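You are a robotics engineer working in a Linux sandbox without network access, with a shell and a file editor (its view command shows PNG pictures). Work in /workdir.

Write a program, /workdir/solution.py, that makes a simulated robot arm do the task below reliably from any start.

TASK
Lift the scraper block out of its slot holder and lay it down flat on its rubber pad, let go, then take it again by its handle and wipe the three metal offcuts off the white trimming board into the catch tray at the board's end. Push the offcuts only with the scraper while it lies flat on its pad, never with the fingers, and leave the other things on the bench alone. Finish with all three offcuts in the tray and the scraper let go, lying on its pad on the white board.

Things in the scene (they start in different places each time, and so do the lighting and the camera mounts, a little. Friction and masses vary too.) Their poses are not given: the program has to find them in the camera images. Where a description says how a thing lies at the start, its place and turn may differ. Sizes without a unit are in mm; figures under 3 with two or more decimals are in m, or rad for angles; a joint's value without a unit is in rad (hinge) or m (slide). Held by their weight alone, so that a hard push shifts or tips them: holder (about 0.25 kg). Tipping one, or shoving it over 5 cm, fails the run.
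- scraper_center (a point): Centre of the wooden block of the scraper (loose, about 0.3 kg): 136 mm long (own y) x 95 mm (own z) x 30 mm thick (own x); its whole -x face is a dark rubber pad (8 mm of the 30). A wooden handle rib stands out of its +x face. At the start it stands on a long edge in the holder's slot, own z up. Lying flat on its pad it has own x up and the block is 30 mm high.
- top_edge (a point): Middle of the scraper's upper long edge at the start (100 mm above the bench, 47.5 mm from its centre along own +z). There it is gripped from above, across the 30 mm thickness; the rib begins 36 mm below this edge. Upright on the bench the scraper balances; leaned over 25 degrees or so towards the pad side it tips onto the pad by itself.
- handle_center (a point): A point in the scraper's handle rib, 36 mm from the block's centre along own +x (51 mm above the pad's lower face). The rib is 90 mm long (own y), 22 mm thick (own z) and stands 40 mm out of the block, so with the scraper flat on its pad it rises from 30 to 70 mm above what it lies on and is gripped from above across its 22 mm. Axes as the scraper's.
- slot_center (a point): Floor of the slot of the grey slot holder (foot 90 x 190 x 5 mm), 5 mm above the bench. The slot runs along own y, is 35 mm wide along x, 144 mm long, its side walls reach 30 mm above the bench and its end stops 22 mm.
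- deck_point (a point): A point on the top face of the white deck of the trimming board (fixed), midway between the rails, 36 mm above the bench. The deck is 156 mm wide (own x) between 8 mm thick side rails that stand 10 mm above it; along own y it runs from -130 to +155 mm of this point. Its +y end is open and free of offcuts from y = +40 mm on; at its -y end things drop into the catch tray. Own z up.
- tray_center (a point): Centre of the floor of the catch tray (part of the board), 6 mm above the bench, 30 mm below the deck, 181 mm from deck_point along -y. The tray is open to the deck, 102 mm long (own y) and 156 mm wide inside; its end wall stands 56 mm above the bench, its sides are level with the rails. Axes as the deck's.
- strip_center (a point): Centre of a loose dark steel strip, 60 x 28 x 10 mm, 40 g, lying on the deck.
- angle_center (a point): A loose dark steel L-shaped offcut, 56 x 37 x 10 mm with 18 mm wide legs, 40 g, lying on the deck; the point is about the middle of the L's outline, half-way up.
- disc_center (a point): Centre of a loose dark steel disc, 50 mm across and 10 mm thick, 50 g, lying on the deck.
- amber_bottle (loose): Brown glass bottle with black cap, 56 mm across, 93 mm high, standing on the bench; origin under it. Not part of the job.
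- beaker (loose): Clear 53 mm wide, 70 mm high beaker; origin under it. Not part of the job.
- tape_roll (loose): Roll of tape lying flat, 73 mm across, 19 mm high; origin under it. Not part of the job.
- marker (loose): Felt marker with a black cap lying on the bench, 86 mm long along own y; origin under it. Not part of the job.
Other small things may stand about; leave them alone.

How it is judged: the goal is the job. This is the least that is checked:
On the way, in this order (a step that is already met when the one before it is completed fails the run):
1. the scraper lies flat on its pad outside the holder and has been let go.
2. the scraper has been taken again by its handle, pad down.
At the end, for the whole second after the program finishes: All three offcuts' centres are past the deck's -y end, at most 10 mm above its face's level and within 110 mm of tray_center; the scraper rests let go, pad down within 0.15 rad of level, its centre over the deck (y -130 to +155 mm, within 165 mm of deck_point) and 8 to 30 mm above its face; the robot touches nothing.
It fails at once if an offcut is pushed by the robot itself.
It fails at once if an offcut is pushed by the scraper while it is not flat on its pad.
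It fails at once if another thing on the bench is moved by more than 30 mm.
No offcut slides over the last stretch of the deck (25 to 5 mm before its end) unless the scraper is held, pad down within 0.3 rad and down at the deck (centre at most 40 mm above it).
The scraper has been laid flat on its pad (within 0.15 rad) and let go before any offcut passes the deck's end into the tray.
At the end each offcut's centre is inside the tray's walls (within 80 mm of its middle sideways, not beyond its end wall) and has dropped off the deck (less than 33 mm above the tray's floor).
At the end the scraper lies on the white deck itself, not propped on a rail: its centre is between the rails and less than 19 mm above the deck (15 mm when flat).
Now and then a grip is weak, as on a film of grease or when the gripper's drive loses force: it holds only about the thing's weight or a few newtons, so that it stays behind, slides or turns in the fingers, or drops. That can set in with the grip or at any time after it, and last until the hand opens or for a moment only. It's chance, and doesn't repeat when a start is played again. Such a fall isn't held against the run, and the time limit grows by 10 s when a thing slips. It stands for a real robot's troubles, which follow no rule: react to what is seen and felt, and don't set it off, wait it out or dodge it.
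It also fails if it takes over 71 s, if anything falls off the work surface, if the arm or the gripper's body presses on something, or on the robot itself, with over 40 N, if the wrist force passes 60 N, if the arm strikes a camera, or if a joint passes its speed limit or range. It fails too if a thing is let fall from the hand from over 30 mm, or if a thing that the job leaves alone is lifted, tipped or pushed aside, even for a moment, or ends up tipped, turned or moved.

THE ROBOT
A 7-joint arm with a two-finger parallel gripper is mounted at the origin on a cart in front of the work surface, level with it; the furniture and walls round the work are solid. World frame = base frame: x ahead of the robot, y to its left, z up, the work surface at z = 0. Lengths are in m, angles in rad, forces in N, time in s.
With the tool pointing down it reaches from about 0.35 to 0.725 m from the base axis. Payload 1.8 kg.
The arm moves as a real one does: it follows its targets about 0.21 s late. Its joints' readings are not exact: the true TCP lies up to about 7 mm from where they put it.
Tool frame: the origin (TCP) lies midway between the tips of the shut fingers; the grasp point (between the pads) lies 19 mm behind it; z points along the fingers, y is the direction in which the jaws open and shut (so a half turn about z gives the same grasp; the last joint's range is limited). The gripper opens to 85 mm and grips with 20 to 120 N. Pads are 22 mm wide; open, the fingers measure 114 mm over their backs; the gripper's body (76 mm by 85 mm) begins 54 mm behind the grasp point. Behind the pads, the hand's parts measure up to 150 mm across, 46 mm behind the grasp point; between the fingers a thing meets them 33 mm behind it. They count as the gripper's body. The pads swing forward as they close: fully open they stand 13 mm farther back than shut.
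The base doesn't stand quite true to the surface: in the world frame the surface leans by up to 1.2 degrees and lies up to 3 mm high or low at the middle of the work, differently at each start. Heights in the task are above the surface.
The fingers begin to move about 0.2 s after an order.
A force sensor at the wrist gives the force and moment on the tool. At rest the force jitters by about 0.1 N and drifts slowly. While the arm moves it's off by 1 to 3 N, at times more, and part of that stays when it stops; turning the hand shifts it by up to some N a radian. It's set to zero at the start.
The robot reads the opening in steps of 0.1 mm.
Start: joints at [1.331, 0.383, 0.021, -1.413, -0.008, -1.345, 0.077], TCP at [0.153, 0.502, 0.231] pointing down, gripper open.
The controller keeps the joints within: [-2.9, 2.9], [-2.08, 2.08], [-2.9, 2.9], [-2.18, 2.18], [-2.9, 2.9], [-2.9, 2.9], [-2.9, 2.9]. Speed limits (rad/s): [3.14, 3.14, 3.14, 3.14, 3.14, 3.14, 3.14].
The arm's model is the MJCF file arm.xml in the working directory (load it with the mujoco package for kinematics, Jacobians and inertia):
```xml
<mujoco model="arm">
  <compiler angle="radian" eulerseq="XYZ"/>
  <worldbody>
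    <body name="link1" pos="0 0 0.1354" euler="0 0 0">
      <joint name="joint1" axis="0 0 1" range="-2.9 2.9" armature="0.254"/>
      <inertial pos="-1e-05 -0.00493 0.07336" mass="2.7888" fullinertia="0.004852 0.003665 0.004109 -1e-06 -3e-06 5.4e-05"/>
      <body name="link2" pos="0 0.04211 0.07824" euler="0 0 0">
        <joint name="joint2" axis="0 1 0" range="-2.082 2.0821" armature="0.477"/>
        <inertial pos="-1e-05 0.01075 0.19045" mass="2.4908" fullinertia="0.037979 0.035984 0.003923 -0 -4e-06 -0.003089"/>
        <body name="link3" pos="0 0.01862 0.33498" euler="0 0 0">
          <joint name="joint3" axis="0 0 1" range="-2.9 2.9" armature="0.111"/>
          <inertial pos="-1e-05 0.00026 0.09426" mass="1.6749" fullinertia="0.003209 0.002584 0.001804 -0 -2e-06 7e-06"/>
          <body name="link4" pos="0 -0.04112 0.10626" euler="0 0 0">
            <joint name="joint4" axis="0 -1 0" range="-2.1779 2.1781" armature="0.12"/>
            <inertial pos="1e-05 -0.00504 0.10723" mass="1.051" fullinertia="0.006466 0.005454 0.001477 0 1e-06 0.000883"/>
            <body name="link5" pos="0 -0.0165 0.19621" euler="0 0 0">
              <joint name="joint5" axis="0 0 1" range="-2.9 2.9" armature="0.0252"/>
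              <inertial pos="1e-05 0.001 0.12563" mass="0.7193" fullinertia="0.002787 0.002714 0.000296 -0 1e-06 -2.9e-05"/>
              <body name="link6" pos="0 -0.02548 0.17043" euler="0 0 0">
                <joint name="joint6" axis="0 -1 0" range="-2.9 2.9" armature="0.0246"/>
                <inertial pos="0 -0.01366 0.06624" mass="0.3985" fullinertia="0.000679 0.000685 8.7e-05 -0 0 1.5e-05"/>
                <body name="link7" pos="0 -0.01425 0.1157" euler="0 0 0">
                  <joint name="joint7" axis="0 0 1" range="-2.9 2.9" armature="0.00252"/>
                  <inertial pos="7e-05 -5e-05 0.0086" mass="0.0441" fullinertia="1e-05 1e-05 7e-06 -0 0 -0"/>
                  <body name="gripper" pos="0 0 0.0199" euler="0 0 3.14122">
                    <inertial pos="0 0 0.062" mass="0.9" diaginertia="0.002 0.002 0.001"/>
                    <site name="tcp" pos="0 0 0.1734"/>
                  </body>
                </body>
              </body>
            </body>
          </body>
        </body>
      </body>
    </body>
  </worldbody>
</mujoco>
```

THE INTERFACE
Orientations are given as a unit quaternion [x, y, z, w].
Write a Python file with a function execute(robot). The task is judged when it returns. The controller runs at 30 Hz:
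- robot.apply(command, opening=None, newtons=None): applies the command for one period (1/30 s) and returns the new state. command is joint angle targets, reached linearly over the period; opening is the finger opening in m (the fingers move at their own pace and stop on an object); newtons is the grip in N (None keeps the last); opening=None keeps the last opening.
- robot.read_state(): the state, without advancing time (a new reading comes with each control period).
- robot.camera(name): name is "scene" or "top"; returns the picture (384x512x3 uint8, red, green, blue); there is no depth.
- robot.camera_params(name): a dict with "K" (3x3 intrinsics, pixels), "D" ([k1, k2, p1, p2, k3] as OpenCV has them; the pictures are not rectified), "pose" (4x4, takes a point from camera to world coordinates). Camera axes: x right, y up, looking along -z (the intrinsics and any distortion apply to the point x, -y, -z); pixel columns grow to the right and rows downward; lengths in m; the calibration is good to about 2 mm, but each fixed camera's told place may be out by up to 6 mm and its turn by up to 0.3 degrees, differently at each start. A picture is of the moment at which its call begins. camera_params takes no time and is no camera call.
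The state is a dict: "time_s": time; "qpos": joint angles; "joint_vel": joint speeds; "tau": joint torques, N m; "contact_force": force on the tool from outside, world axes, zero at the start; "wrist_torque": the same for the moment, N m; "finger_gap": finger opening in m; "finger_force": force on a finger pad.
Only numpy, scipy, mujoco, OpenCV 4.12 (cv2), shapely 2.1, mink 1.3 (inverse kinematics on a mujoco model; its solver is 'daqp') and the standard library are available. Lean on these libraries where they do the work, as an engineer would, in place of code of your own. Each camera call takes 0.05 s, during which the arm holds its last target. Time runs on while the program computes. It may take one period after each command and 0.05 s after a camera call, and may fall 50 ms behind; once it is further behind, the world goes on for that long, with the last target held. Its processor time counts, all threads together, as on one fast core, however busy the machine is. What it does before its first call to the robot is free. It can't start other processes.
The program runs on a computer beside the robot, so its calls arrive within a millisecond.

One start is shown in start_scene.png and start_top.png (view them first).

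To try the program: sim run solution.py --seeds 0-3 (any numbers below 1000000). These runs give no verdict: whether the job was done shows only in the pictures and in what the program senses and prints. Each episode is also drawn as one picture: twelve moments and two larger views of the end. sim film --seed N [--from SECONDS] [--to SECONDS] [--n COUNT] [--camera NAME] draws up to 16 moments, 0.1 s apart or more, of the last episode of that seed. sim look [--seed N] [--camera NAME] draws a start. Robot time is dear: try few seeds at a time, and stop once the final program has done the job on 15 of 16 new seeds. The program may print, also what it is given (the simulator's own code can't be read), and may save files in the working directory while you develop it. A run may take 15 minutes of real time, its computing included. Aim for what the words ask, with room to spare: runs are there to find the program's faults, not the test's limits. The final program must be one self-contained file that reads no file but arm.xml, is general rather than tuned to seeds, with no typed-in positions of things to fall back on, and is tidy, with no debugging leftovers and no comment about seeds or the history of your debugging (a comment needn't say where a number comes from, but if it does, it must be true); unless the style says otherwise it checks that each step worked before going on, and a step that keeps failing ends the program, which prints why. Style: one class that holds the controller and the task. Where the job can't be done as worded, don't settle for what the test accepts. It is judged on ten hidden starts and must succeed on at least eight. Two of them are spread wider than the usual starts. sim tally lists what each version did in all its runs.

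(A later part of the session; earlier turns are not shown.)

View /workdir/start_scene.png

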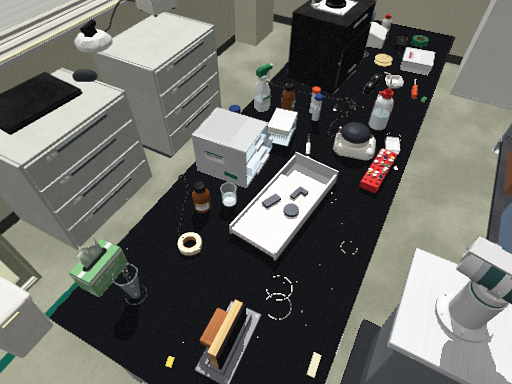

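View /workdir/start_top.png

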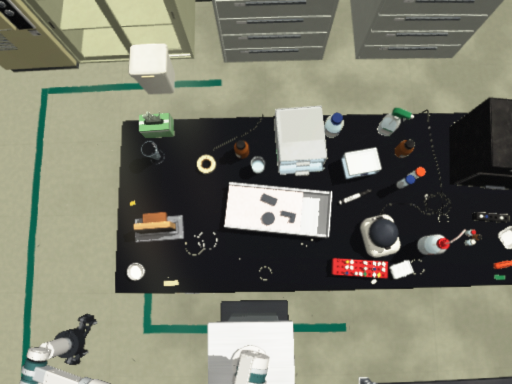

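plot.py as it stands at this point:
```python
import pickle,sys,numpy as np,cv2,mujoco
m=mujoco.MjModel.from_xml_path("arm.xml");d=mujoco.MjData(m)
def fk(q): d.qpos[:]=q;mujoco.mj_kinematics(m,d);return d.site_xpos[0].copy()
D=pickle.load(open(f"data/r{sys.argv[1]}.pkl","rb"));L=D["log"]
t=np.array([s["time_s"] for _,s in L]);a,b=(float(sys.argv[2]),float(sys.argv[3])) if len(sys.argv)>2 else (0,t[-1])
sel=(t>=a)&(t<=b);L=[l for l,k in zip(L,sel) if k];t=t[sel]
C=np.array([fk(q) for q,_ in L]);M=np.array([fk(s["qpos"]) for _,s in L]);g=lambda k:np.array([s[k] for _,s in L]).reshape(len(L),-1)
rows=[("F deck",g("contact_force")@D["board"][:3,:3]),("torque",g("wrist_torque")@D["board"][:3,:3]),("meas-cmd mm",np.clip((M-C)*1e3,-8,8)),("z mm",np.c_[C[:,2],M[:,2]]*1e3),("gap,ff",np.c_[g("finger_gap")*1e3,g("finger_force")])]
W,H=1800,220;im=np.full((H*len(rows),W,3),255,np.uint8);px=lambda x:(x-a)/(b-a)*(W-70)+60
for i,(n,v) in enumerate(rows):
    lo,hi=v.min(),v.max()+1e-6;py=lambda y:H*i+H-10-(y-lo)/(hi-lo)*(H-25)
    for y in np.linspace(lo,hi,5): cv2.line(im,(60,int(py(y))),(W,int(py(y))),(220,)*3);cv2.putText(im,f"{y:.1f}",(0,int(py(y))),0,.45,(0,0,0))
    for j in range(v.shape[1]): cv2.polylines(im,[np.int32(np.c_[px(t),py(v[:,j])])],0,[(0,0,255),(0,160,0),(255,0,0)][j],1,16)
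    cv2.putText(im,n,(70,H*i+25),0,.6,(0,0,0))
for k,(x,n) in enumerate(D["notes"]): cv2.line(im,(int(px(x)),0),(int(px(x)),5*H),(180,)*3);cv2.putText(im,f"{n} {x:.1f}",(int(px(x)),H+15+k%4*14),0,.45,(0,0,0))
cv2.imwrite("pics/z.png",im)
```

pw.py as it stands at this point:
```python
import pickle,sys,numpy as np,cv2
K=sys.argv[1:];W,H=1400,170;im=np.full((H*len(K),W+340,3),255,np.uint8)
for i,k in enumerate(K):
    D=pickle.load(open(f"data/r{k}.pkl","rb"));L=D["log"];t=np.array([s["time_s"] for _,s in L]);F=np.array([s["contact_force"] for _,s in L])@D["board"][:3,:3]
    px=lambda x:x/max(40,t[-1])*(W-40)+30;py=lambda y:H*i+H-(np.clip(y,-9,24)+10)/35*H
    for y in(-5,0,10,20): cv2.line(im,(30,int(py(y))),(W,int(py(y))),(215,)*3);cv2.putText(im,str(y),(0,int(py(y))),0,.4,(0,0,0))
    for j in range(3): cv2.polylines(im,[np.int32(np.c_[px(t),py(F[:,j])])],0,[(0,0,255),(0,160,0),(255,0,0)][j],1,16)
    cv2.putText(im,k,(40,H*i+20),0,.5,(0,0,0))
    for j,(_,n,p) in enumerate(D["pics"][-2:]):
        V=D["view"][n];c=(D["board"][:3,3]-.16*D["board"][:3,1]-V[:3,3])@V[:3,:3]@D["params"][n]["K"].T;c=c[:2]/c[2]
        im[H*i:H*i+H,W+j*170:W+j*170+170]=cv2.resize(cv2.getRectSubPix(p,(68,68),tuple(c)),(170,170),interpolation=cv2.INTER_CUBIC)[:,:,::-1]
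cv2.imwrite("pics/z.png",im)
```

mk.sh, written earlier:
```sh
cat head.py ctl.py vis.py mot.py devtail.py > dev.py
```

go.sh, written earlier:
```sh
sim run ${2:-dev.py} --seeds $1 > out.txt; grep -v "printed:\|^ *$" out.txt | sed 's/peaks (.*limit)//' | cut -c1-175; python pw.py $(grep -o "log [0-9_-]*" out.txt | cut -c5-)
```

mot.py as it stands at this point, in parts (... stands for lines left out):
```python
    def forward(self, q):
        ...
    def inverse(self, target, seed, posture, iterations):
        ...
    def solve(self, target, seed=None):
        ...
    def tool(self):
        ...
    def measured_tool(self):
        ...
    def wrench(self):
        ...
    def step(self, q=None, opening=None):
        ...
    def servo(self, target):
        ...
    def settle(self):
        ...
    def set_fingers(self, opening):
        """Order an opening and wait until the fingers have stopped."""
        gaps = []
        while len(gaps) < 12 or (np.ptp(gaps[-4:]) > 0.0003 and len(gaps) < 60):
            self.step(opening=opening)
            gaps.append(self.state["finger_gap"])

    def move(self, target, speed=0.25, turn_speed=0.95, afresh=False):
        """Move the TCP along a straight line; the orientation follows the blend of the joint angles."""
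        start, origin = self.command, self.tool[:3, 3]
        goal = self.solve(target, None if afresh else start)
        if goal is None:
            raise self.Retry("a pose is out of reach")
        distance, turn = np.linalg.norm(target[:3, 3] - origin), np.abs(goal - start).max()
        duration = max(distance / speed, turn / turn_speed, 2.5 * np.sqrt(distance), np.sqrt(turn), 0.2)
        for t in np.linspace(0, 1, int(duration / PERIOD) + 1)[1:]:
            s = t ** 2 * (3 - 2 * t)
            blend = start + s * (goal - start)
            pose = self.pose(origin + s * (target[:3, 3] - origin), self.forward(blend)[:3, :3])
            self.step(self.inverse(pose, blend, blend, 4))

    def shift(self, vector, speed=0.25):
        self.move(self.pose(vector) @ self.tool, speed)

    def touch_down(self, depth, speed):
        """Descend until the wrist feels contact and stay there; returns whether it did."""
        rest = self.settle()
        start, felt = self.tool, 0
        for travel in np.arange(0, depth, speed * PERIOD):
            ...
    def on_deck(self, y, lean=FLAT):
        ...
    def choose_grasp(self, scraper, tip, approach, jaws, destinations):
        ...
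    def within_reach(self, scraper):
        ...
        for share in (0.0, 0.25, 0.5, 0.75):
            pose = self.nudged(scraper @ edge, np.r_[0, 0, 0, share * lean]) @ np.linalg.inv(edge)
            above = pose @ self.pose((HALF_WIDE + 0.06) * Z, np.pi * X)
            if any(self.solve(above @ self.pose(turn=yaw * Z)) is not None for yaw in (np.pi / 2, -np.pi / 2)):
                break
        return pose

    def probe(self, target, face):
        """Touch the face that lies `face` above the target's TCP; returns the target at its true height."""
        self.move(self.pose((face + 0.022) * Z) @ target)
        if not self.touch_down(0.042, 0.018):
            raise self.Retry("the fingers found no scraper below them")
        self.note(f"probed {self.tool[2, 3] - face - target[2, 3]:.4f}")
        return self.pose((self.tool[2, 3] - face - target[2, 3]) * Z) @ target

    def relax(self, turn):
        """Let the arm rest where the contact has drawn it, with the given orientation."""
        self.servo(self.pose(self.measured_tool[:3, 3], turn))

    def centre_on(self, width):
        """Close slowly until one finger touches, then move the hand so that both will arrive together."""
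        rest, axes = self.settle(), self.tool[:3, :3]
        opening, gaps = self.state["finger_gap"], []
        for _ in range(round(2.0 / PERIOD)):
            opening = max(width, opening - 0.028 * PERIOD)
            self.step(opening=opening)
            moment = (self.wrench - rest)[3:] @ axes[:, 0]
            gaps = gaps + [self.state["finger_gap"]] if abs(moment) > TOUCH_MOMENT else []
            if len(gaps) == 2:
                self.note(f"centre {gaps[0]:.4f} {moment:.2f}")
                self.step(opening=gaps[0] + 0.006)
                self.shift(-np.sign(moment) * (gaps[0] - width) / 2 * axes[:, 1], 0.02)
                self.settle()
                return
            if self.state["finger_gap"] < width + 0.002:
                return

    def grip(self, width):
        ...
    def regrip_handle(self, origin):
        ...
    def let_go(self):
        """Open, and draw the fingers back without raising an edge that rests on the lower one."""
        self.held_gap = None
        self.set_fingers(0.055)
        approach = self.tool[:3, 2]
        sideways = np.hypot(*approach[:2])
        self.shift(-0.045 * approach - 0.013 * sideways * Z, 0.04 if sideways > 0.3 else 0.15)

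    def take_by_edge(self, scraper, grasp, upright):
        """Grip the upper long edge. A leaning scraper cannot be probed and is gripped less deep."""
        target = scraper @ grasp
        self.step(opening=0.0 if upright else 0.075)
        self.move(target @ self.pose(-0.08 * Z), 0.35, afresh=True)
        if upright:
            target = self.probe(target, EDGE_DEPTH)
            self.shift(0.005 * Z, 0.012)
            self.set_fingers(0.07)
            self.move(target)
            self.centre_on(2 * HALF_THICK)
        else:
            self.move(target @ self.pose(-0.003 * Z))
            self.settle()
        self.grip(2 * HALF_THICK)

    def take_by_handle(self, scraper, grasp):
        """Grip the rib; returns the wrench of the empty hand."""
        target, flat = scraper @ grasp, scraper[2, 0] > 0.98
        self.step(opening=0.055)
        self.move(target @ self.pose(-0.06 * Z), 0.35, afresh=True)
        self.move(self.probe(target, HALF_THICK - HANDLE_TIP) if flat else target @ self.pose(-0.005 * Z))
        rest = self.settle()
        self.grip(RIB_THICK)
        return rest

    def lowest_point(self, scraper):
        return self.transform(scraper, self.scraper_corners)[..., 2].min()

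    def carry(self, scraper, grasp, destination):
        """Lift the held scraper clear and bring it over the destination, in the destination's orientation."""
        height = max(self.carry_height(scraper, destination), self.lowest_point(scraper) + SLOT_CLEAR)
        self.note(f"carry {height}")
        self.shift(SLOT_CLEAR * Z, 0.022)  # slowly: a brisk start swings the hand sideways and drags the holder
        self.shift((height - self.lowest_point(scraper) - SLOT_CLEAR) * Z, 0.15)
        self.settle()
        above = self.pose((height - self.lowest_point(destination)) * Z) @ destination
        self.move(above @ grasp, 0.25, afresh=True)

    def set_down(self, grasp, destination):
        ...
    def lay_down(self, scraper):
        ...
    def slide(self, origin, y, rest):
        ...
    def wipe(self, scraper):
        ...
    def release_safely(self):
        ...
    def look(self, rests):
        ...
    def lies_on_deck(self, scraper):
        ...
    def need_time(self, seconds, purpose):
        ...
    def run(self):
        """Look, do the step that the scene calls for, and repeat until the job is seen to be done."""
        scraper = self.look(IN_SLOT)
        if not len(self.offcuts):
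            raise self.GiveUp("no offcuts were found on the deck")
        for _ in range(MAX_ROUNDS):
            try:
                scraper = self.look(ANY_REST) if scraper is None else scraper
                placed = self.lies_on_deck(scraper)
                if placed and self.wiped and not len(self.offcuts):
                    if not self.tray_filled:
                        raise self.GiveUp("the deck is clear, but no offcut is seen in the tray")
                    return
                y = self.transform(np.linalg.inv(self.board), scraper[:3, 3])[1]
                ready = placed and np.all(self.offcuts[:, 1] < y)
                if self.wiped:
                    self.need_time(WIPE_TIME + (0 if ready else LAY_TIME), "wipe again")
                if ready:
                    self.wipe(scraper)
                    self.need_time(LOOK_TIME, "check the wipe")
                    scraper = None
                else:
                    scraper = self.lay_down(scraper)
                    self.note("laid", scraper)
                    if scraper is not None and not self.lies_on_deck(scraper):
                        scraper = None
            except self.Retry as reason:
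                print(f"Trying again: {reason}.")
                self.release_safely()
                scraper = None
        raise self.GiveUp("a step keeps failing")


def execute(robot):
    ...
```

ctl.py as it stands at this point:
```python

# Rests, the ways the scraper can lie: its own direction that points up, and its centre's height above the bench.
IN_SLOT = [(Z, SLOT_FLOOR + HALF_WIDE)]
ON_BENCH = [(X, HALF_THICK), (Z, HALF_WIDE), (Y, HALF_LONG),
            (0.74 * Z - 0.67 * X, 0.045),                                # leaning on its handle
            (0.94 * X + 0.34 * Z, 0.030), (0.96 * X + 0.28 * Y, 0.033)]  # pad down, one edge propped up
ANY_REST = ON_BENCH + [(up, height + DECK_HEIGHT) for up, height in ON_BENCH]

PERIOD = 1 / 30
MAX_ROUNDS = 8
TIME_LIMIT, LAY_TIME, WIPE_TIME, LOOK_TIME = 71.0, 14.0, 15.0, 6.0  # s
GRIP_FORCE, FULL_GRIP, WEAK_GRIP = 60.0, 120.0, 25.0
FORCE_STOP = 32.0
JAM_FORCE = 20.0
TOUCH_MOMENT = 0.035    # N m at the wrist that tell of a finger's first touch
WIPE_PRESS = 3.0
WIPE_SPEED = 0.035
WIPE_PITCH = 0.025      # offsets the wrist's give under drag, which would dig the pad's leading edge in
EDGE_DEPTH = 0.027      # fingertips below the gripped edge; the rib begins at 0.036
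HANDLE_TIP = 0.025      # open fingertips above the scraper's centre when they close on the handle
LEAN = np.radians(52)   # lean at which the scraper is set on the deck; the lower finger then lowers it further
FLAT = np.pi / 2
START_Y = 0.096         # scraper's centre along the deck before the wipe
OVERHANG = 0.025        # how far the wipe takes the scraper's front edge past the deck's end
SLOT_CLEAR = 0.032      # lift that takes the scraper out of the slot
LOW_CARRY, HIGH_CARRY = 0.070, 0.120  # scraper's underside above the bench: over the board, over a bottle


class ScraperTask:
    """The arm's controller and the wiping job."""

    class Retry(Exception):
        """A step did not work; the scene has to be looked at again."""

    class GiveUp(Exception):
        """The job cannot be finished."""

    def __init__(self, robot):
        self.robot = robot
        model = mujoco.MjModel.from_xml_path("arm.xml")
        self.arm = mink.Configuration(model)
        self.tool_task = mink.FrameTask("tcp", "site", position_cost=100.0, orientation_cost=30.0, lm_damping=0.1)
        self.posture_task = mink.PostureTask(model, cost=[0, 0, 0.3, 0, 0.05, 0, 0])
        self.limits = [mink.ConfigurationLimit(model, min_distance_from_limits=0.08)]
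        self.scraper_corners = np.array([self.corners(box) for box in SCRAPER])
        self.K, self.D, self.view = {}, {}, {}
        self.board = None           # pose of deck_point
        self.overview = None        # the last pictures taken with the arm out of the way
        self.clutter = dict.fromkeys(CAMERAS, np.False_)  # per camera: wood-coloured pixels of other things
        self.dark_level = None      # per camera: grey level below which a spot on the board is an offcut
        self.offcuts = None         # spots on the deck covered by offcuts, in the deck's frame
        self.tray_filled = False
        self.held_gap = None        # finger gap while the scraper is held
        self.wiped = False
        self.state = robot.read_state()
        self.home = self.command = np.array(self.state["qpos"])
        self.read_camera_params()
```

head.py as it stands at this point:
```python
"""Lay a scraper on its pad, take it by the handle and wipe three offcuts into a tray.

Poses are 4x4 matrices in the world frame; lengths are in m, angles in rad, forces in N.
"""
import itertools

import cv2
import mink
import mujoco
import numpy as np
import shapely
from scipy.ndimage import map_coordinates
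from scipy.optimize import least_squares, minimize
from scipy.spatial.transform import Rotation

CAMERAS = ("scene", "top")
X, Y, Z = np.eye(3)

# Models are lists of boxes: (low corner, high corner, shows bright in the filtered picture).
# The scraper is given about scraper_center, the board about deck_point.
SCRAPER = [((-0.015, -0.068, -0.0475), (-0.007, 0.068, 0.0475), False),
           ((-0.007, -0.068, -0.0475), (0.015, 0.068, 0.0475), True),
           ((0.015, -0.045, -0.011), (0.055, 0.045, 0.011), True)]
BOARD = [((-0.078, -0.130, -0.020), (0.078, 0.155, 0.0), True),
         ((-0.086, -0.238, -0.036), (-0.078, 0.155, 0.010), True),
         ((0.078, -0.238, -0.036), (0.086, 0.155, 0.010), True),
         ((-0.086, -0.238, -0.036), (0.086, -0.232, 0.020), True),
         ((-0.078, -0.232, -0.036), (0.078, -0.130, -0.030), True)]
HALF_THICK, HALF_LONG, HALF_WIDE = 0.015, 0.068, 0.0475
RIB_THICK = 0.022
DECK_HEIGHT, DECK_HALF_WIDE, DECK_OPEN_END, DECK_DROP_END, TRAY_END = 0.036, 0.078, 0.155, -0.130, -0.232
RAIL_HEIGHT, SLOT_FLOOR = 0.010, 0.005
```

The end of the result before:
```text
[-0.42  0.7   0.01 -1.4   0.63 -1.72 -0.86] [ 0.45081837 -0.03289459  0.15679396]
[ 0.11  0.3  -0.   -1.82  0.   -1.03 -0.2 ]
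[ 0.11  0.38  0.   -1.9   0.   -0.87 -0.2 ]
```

```bash
cd /workdir; python - <<'E'
s=open("mot.py").read()
s=s.replace('''turn_speed=0.95, afresh=False):
        """Move the TCP along a straight line; the orientation follows the blend of the joint angles."""''','''turn_speed=0.95, afresh=False, check=None):
        """Move the TCP along a straight line, calling `check` after each period.

        The orientation follows the blend of the joint angles at the two ends.
        """''')
s=s.replace('''            self.step(self.inverse(pose, blend, blend, 4))
''','''            self.step(self.inverse(pose, blend, blend, 4))
            if check:
                check()
''')
s=s.replace('''    def shift(self, vector, speed=0.25):
        self.move(self.pose(vector) @ self.tool, speed)
''','''    def shift(self, vector, speed=0.25, check=None):
        self.move(self.pose(vector) @ self.tool, speed, check=check)

    def reach_in(self, target):
        """From rest, move the open fingers slowly round a thing; stop if they land on it."""
        rest = self.settle()

        def check_free():
            if np.linalg.norm((self.wrench - rest)[:3]) > LANDING_FORCE:
                self.command = np.array(self.state["qpos"])
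                raise self.Retry("a finger landed on the scraper")

        self.move(target, 0.035, check=check_free)
''')
a=s.index("    def probe");b=s.index("    def relax")
s=s[:a]+'''    def probe(self, target, face):
        """Touch the face that lies `face` above the target's TCP; returns the target at its true height."""
        if not self.touch_down(self.tool[2, 3] - target[2, 3] - face + 0.022, 0.018):
            raise self.Retry("the fingers found no scraper below them")
        self.note(f"probed {self.tool[2, 3] - face - target[2, 3]:.4f}")
        return self.pose((self.tool[2, 3] - face - target[2, 3]) * Z) @ target

'''+s[b:]
a=s.index("    def take_by_edge");b=s.index("    def lowest_point")
s=s[:a]+'''    def take_by_edge(self, scraper, grasp, upright):
        """Grip the upper long edge. A leaning scraper cannot be probed and is gripped less deep."""
        target = scraper @ grasp
        self.step(opening=0.0 if upright else EDGE_OPENING)
        self.move(target @ self.pose(-0.08 * Z), 0.35, afresh=True)
        self.move(target @ self.pose(-(EDGE_DEPTH + 0.022) * Z))
        if upright:
            target = self.probe(target, EDGE_DEPTH)
            self.shift(0.004 * Z, 0.012)
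            self.set_fingers(EDGE_OPENING)
            self.reach_in(target)
            self.centre_on(2 * HALF_THICK)
        else:
            self.reach_in(target @ self.pose(-0.003 * Z))
            self.settle()
        self.grip(2 * HALF_THICK)

    def take_by_handle(self, scraper, grasp):
        """Grip the rib; returns the wrench of the empty hand."""
        target = scraper @ grasp
        self.step(opening=HANDLE_OPENING)
        self.move(target @ self.pose(-0.055 * Z), 0.35, afresh=True)
        self.reach_in(target @ self.pose(-0.002 * Z))
        if scraper[2, 0] > 0.98:
            self.move(self.probe(target, HALF_THICK - HANDLE_TIP), 0.03)
        rest = self.settle()
        self.grip(RIB_THICK)
        return rest

    def check_grip(self):
        if self.state["finger_force"] < WEAK_GRIP:
            raise self.Retry("the grip went weak at lift-off")

'''+s[b:]
s=s.replace("        self.shift(SLOT_CLEAR * Z, 0.022)  # slowly: a brisk start swings the hand sideways and drags the holder\n","        # Slowly at first: a brisk start swings the hand sideways and drags the holder.\n        self.shift(SLOT_CLEAR * Z, 0.022, self.check_grip)\n")
s=s.replace("range(round(2.0 / PERIOD))","range(round(2.5 / PERIOD))")
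open("mot.py","w").write(s)
s=open("ctl.py").read()
s=s.replace("FORCE_STOP = 32.0\nJAM_FORCE = 20.0","FORCE_STOP, JAM_FORCE, LANDING_FORCE = 32.0, 20.0, 7.0").replace("HANDLE_TIP = 0.025      # open fingertips above the scraper's centre when they close on the handle","HANDLE_TIP = 0.028      # open fingertips above the scraper's centre when they close on the handle\nEDGE_OPENING, HANDLE_OPENING = 0.076, 0.070").replace("71.0, 14.0, 15.0, 6.0","71.0, 16.0, 16.0, 6.0")
open("ctl.py","w").write(s)
E
sh mk.sh; sh go.sh 1,3,6 | grep -v "hover\|drawn\|carry"; sim tally | tail -2;  python plot.py 473_-80 20 36; cp pics/z.png pics/p.png;  inj(){ sed "s/^INJ=None/INJ=$1/" dev.py > inj.py; sh go.sh $2 inj.py | grep -v "probed\|drawn\| run$\|hover"; }; inj "(0,0.5)" 25; inj "(0,3.9)" 26; sim tally | tail -3
```

View /workdir/pics/p.png

```text
seed 1: ran (57.53 s, 1.43 s of it while the program computed)
  : {'wrist_N': 15.99, 'joint_speed': 0.46}
    0.0 look deck 742 rear 0.010 tray 303 F[0. 0. 0.] gap85.4 ff0 deck[218.3 242.7  18. ] x[ 0.8  -0.59 -0.  ] y[ 0.595  0.804 -0.004] q0.75
    5.7 probed 0.0006 F[-1.5  2.   5.4] gap-0.0 ff3
    Trying again: a finger landed on the scraper.
    11.8 look deck 743 rear 0.010 tray 303 F[0.  0.8 0.5] gap55.0 ff0 deck[216.2 241.4  20.9] x[ 0.79 -0.6  -0.12] y[0.602 0.798 0.001] q0.87
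    17.2 probed -0.0007 F[-0.9  2.2  7.3] gap-0.0 ff3
    20.8 centre 0.0734 -0.05 F[-0.6  0.9  0.4] gap72.4 ff0
    22.9 gripped F[0.3 0.2 4.1] gap29.6 ff58
    34.2 down F[-0.7 -2.2  1.7] gap29.5 ff60
    36.8 laid F[-0.5 -0.4 -0.2] gap55.0 ff0 deck[ 1.  99.5 18.2] x[0.   0.01 1.  ] y[-1.     0.004  0.003] q0.97
    41.6 probed -0.0034 F[-1.8  2.  10.2] gap70.0 ff5
    43.2 gripped F[-0.  -1.6  2.9] gap21.2 ff60
    49.7 wiped F[-2.   3.2  3.7] gap21.2 ff60
    55.9 look deck 0 rear -1.000 tray 1187 F[-0.5  1.8  0.3] gap55.0 ff0 deck[  1.9 -62.8  17. ] x[ 0. -0.  1.] y[-1.    -0.022  0.004] q0.94
    DONE
    log 473_-81
seed 3: ran (46.01 s, 0.84 s of it while the program computed)
  : {'wrist_N': 13.29, 'joint_speed': 0.45}
    0.0 look deck 768 rear 0.012 tray 0 F[0. 0. 0.] gap85.4 ff0 deck[ 83.9 352.9  18.3] x[ 0.76 -0.65  0.01] y[0.651 0.759 0.003] q0.85
    6.0 probed 0.0004 F[-1.  -0.3  7.4] gap0.0 ff4
    10.6 centre 0.0341 0.15 F[ 1.2 -0.5 -0.7] gap33.2 ff0
    12.1 gripped F[-0.2 -1.  -1.3] gap28.9 ff59
    22.3 down F[-1.7 -1.2  0.2] gap28.9 ff60
    24.8 laid F[ 0.3 -0.5 -0.5] gap55.0 ff0 deck[-0.8 96.  15.7] x[-0.02 -0.03  1.  ] y[-1.     0.004 -0.022] q0.97
    30.0 probed -0.0095 F[ 0.3 -0.6  8.5] gap70.0 ff4
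    31.6 gripped F[ 0.5 -0.3  0.1] gap21.3 ff58
    38.0 wiped F[-0.2  3.1  1.3] gap21.3 ff59
    44.4 look deck 0 rear -1.000 tray 835 F[0.8 0.7 0. ] gap55.0 ff0 deck[  2.5 -61.8  18. ] x[-0.01  0.    1.  ] y[-1.    -0.015 -0.008] q0.98
    DONE
    log 511_-112
seed 6: ran (42.79 s, 0.86 s of it while the program computed)
  : {'wrist_N': 9.26, 'joint_speed': 0.45}
    0.0 look deck 826 rear 0.016 tray 0 F[0. 0. 0.] gap85.4 ff0 deck[-132.   481.5   17.4] x[0.87 0.49 0.01] y[-0.489  0.872  0.   ] q0.83
    4.6 probed 0.0108 F[-1.  -1.1  6.5] gap0.0 ff3
    9.2 centre 0.0332 0.15 F[ 0.6 -0.8  0.7] gap32.2 ff0
    10.3 gripped F[ 0.2 -1.  -0.1] gap28.9 ff59
    19.5 down F[-1.1 -2.4  1.4] gap28.9 ff60
    22.0 laid F[ 0.3 -0.2 -0.1] gap55.0 ff0 deck[ 0.8 95.9 15.7] x[-0.   -0.02  1.  ] y[-1.    -0.02  -0.001] q1.0
    26.9 probed -0.0014 F[ 0.1 -0.5  8.5] gap70.0 ff4
    28.5 gripped F[ 0.6 -1.3 -2.5] gap21.3 ff59
    34.9 wiped F[0.4 3.  3.2] gap21.3 ff60
    41.2 look deck 0 rear -1.000 tray 931 F[0.5 1.1 0. ] gap55.0 ff0 deck[  1.7 -62.4  17.3] x[ 0. -0.  1.] y[-1.    -0.029  0.001] q0.98
    DONE
    log 520_-98
3 run
version 19, dev.py: 3 runs, on seeds 1,3,6; peak wrist force 16 N, highest fall 4 mm, largest shift of a thing to be left alone 34 mm
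The program as it stands hasn't run.
seed 25: stopped at 71.00 s: out of time (71.0 s, 3.48 s of it while the program computed)
  : {'wrist_N': 18.57, 'joint_speed': 0.44}
    0.0 look deck 881 rear 0.018 tray 24 F[0. 0. 0.] gap85.4 ff0 deck[-53.7 328.5  19.8] x[ 0.99 -0.12 -0.01] y[ 0.122  0.992 -0.003] q0.9
    Trying again: a finger landed on the scraper.
    11.8 look deck 906 rear 0.018 tray 24 F[-0.7  0.9  0.5] gap55.0 ff0 deck[-56.7 328.1  22.3] x[ 0.99 -0.13 -0.  ] y[ 0.126  0.992 -0.02 ] q0.87
    Trying again: a finger landed on the scraper.
    23.3 look deck 897 rear 0.018 tray 24 F[-0.2 -0.2 -0.3] gap55.0 ff0 deck[-56.7 327.5  22. ] x[ 0.99 -0.13 -0.  ] y[ 0.126  0.992 -0.018] q0.89
    Trying again: a finger landed on the scraper.
    34.7 look deck 892 rear 0.018 tray 24 F[-1.4  0.2  1.3] gap55.0 ff0 deck[-56.8 326.9  21.5] x[ 0.99 -0.12 -0.01] y[ 0.125  0.992 -0.011] q0.88
    Trying again: a finger landed on the scraper.
    46.1 look deck 897 rear 0.018 tray 24 F[-1.1  1.4  0.7] gap55.0 ff0 deck[-56.7 326.3  21.2] x[ 0.99 -0.12 -0.  ] y[ 0.124  0.992 -0.012] q0.87
    Trying again: a finger landed on the scraper.
    57.5 look deck 898 rear 0.018 tray 21 F[ 0.6 -0.4  0.2] gap55.0 ff0 deck[-56.9 326.   21.4] x[ 0.99 -0.12 -0.01] y[ 0.123  0.992 -0.009] q0.88
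    Trying again: a finger landed on the scraper.
    68.8 look deck 893 rear 0.018 tray 24 F[-0.8  0.5  1.7] gap55.0 ff0 deck[-57.1 325.5  21.7] x[ 0.99 -0.12 -0.01] y[ 0.122  0.992 -0.012] q0.88
seed 26: ran (67.25 s, 1.45 s of it while the program computed)
  : {'wrist_N': 17.2, 'joint_speed': 0.72}
    0.0 look deck 736 rear 0.018 tray 0 F[0. 0. 0.] gap85.4 ff0 deck[ 39.1 352.8  15.8] x[0.88 0.48 0.01] y[-0.481  0.877  0.005] q0.8
    9.5 centre 0.0332 0.12 F[0.4 0.8 0.1] gap32.2 ff0
    10.5 gripped F[-0.   0.2  0. ] gap28.9 ff59
    10.5 carry 0.07 F[-0.1  0.2  0.5] gap28.9 ff59
    inject 14.425
    Trying again: the scraper is not where the hand should hold it.
    24.2 look deck 729 rear 0.018 tray 0 F[ 0.6  0.1 -0.3] gap55.0 ff0 deck[ -6.  254.    8.7] x[-0.37 -0.65 -0.66] y[ 0.869 -0.495 -0.002] q0.84
    30.9 gripped F[-0.1  0.1 -1.7] gap28.9 ff60
    30.9 carry 0.12 F[-0.1  0.2 -1.7] gap28.9 ff60
    43.2 down F[-1.3 -2.8  3.5] gap28.9 ff61
    45.7 laid F[ 0.   0.7 -0.3] gap55.0 ff0 deck[ 0.5 97.1 11.1] x[ 0.   -0.02  1.  ] y[-1.    -0.007  0.001] q0.99
    52.8 gripped F[ 0.1 -2.   1.4] gap21.2 ff61
    59.4 wiped F[-0.1  2.3  1.2] gap21.2 ff64
    65.6 look deck 0 rear -1.000 tray 838 F[-1.3  0.3 -1. ] gap55.0 ff0 deck[  2.9 -56.4  13.9] x[ 0.   -0.02  1.  ] y[-1.    -0.022  0.002] q0.97
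    DONE
    log 506_7
version 20, inj.py: 1 runs, on seeds 25; peak wrist force 19 N, highest fall 0 mm, largest shift of a thing to be left alone 0 mm
version 21, inj.py: 1 runs, on seeds 26; peak wrist force 17 N, highest fall 25 mm, largest shift of a thing to be left alone 13 mm
The program as it stands hasn't run.
Traceback (most recent call last):
  File "/workdir/pw.py", line 12, in <module>
    cv2.imwrite("pics/z.png",im)
    ~~~~~~~~~~~^^^^^^^^^^^^^^^^^
cv2.error: OpenCV(4.12.0) /io/opencv/modules/imgcodecs/src/loadsave.cpp:1146: error: (-215:Assertion failed) !_img.empty() in function 'imwrite'
```

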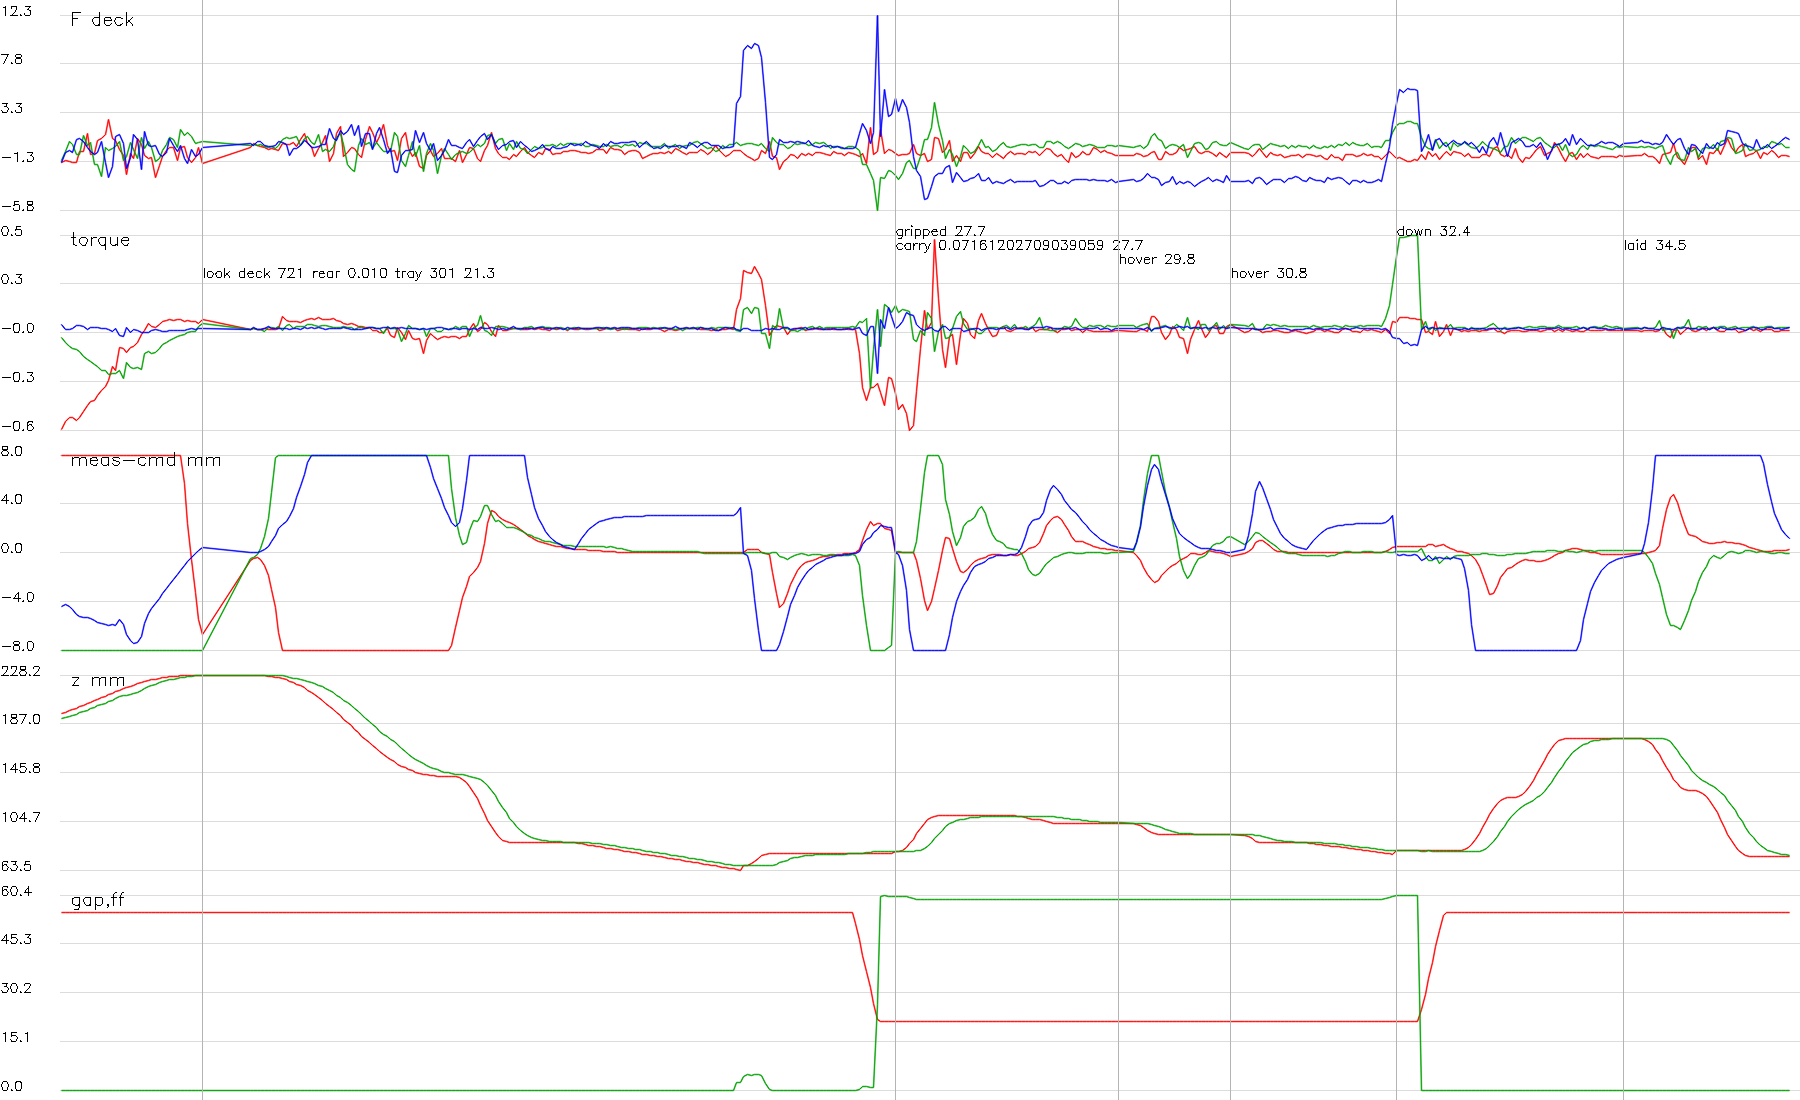

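```bash
cd /workdir; python plot.py 473_-81 4 25; sim film --seed 25 --from 4.5 --to 9 --n 12
```

View /workdir/pics/z.png

```text
picture: /workdir/pics/part_3_25.png
```

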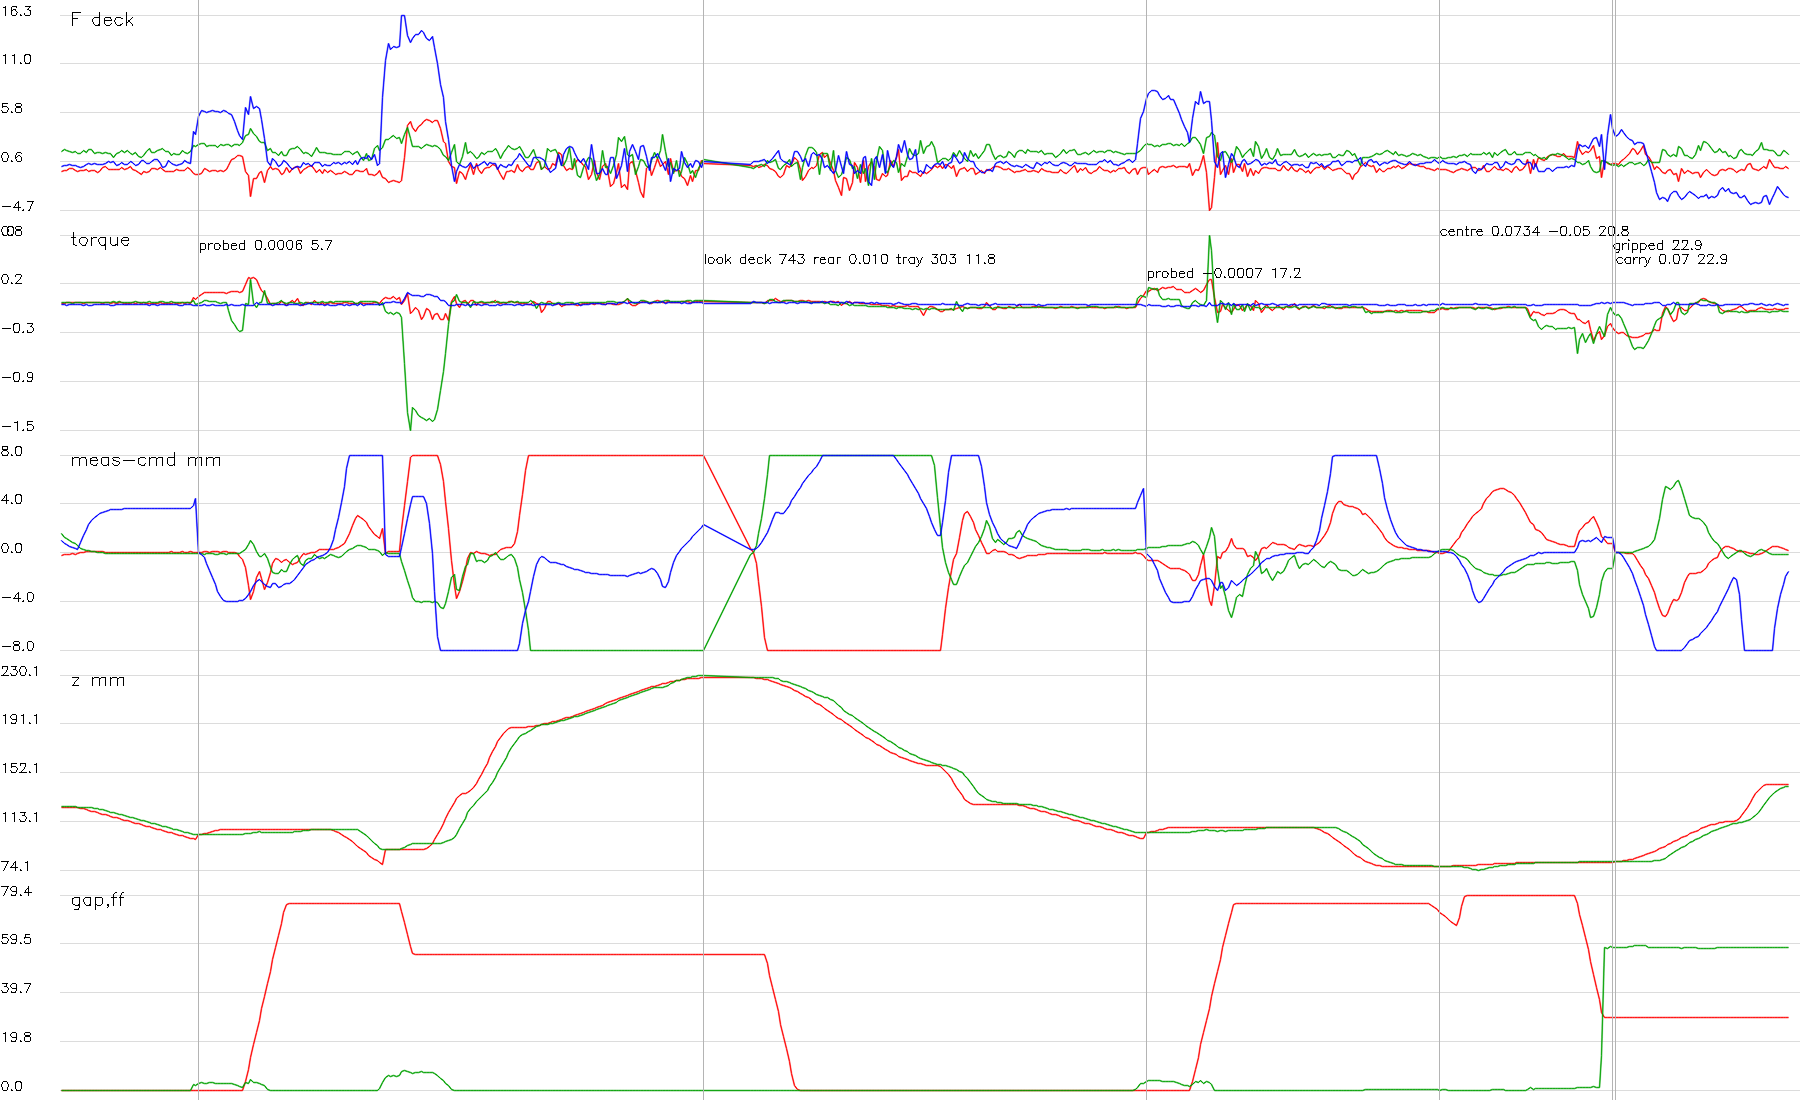

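```bash
cd /workdir; python - <<'E'
s=open("mot.py").read()
s=s.replace('''            self.shift(0.004 * Z, 0.012)
''','''            self.shift(0.010 * Z, 0.025)
            self.settle()  # fingers that open while still touching would tip the scraper
''')
s=s.replace("-np.sign(moment) * (gaps[0] - width) / 2 * axes[:, 1]","-np.sign(moment) * min((gaps[0] - width) / 2, 0.015) * axes[:, 1]")
s=s.replace("        self.set_fingers(0.055)\n",'        self.set_fingers(max(0.055, self.state["finger_gap"]))\n')
s=s.replace('''        self.shift(SLOT_CLEAR * Z, 0.022, self.check_grip)
''','''        back = -self.tool[:3, 2]
        self.shift(SLOT_CLEAR * (back if back[2] > 0.98 else Z), 0.022, self.check_grip)
''')
s=s.replace('''        for _ in range(MAX_ROUNDS):
''','''        failures = collections.Counter()
        for _ in range(MAX_ROUNDS):
''').replace('''                print(f"Trying again: {reason}.")
                self.release_safely()
''','''                self.release_safely()
                failures[str(reason)] += 1
                if failures[str(reason)] == 3:
                    raise self.GiveUp(f"three times, {reason}") from reason
                print(f"Trying again: {reason}.")
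''').replace('raise self.GiveUp("a step keeps failing")','raise self.GiveUp("the job is not done after many tries")')
open("mot.py","w").write(s)
E
sed -i 's/^import itertools/import collections\nimport itertools/' head.py; sh mk.sh; sh go.sh 1,25,19,27 | grep "ran\|stopped\|wrist\|centre\|Try\|DONE\|log\|rror"; sim tally | tail -2; python plot.py 473_-81 4 16;  cp pics/z.png pics/p.png; python pw.py $(grep -o "log [0-9_-]*" out.txt | cut -c5-)
```

View /workdir/pics/p.png

View /workdir/pics/z.png

```text
seed 1: ran (45.46 s, 0.89 s of it while the program computed)
  : {'wrist_N': 11.31, 'joint_speed': 0.46}
    10.3 centre 0.0481 0.14 F[0.1 1.1 0.5] gap47.2 ff0
    DONE
    log 473_-81
seed 25: ran (44.99 s, 1.06 s of it while the program computed)
  : {'wrist_N': 10.45, 'joint_speed': 0.46}
    10.1 centre 0.0546 0.12 F[1.  0.3 0.7] gap53.7 ff0
    DONE
    log 560_-112
seed 19: ran (47.43 s, 0.87 s of it while the program computed)
  : {'wrist_N': 8.14, 'joint_speed': 0.45}
    10.7 centre 0.0509 0.11 F[ 0.7 -0.3 -0.1] gap49.9 ff0
    DONE
    log 598_-103
seed 27: ran (45.89 s, 0.96 s of it while the program computed)
  : {'wrist_N': 8.3, 'joint_speed': 0.45}
    10.5 centre 0.0359 0.20 F[-0.4  1.1  0.1] gap35.1 ff1
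    DONE
    log 515_-34
version 22, dev.py: 4 runs, on seeds 1,19,25,27; peak wrist force 11 N, highest fall 9 mm, largest shift of a thing to be left alone 1 mm
The program as it stands hasn't run.
```

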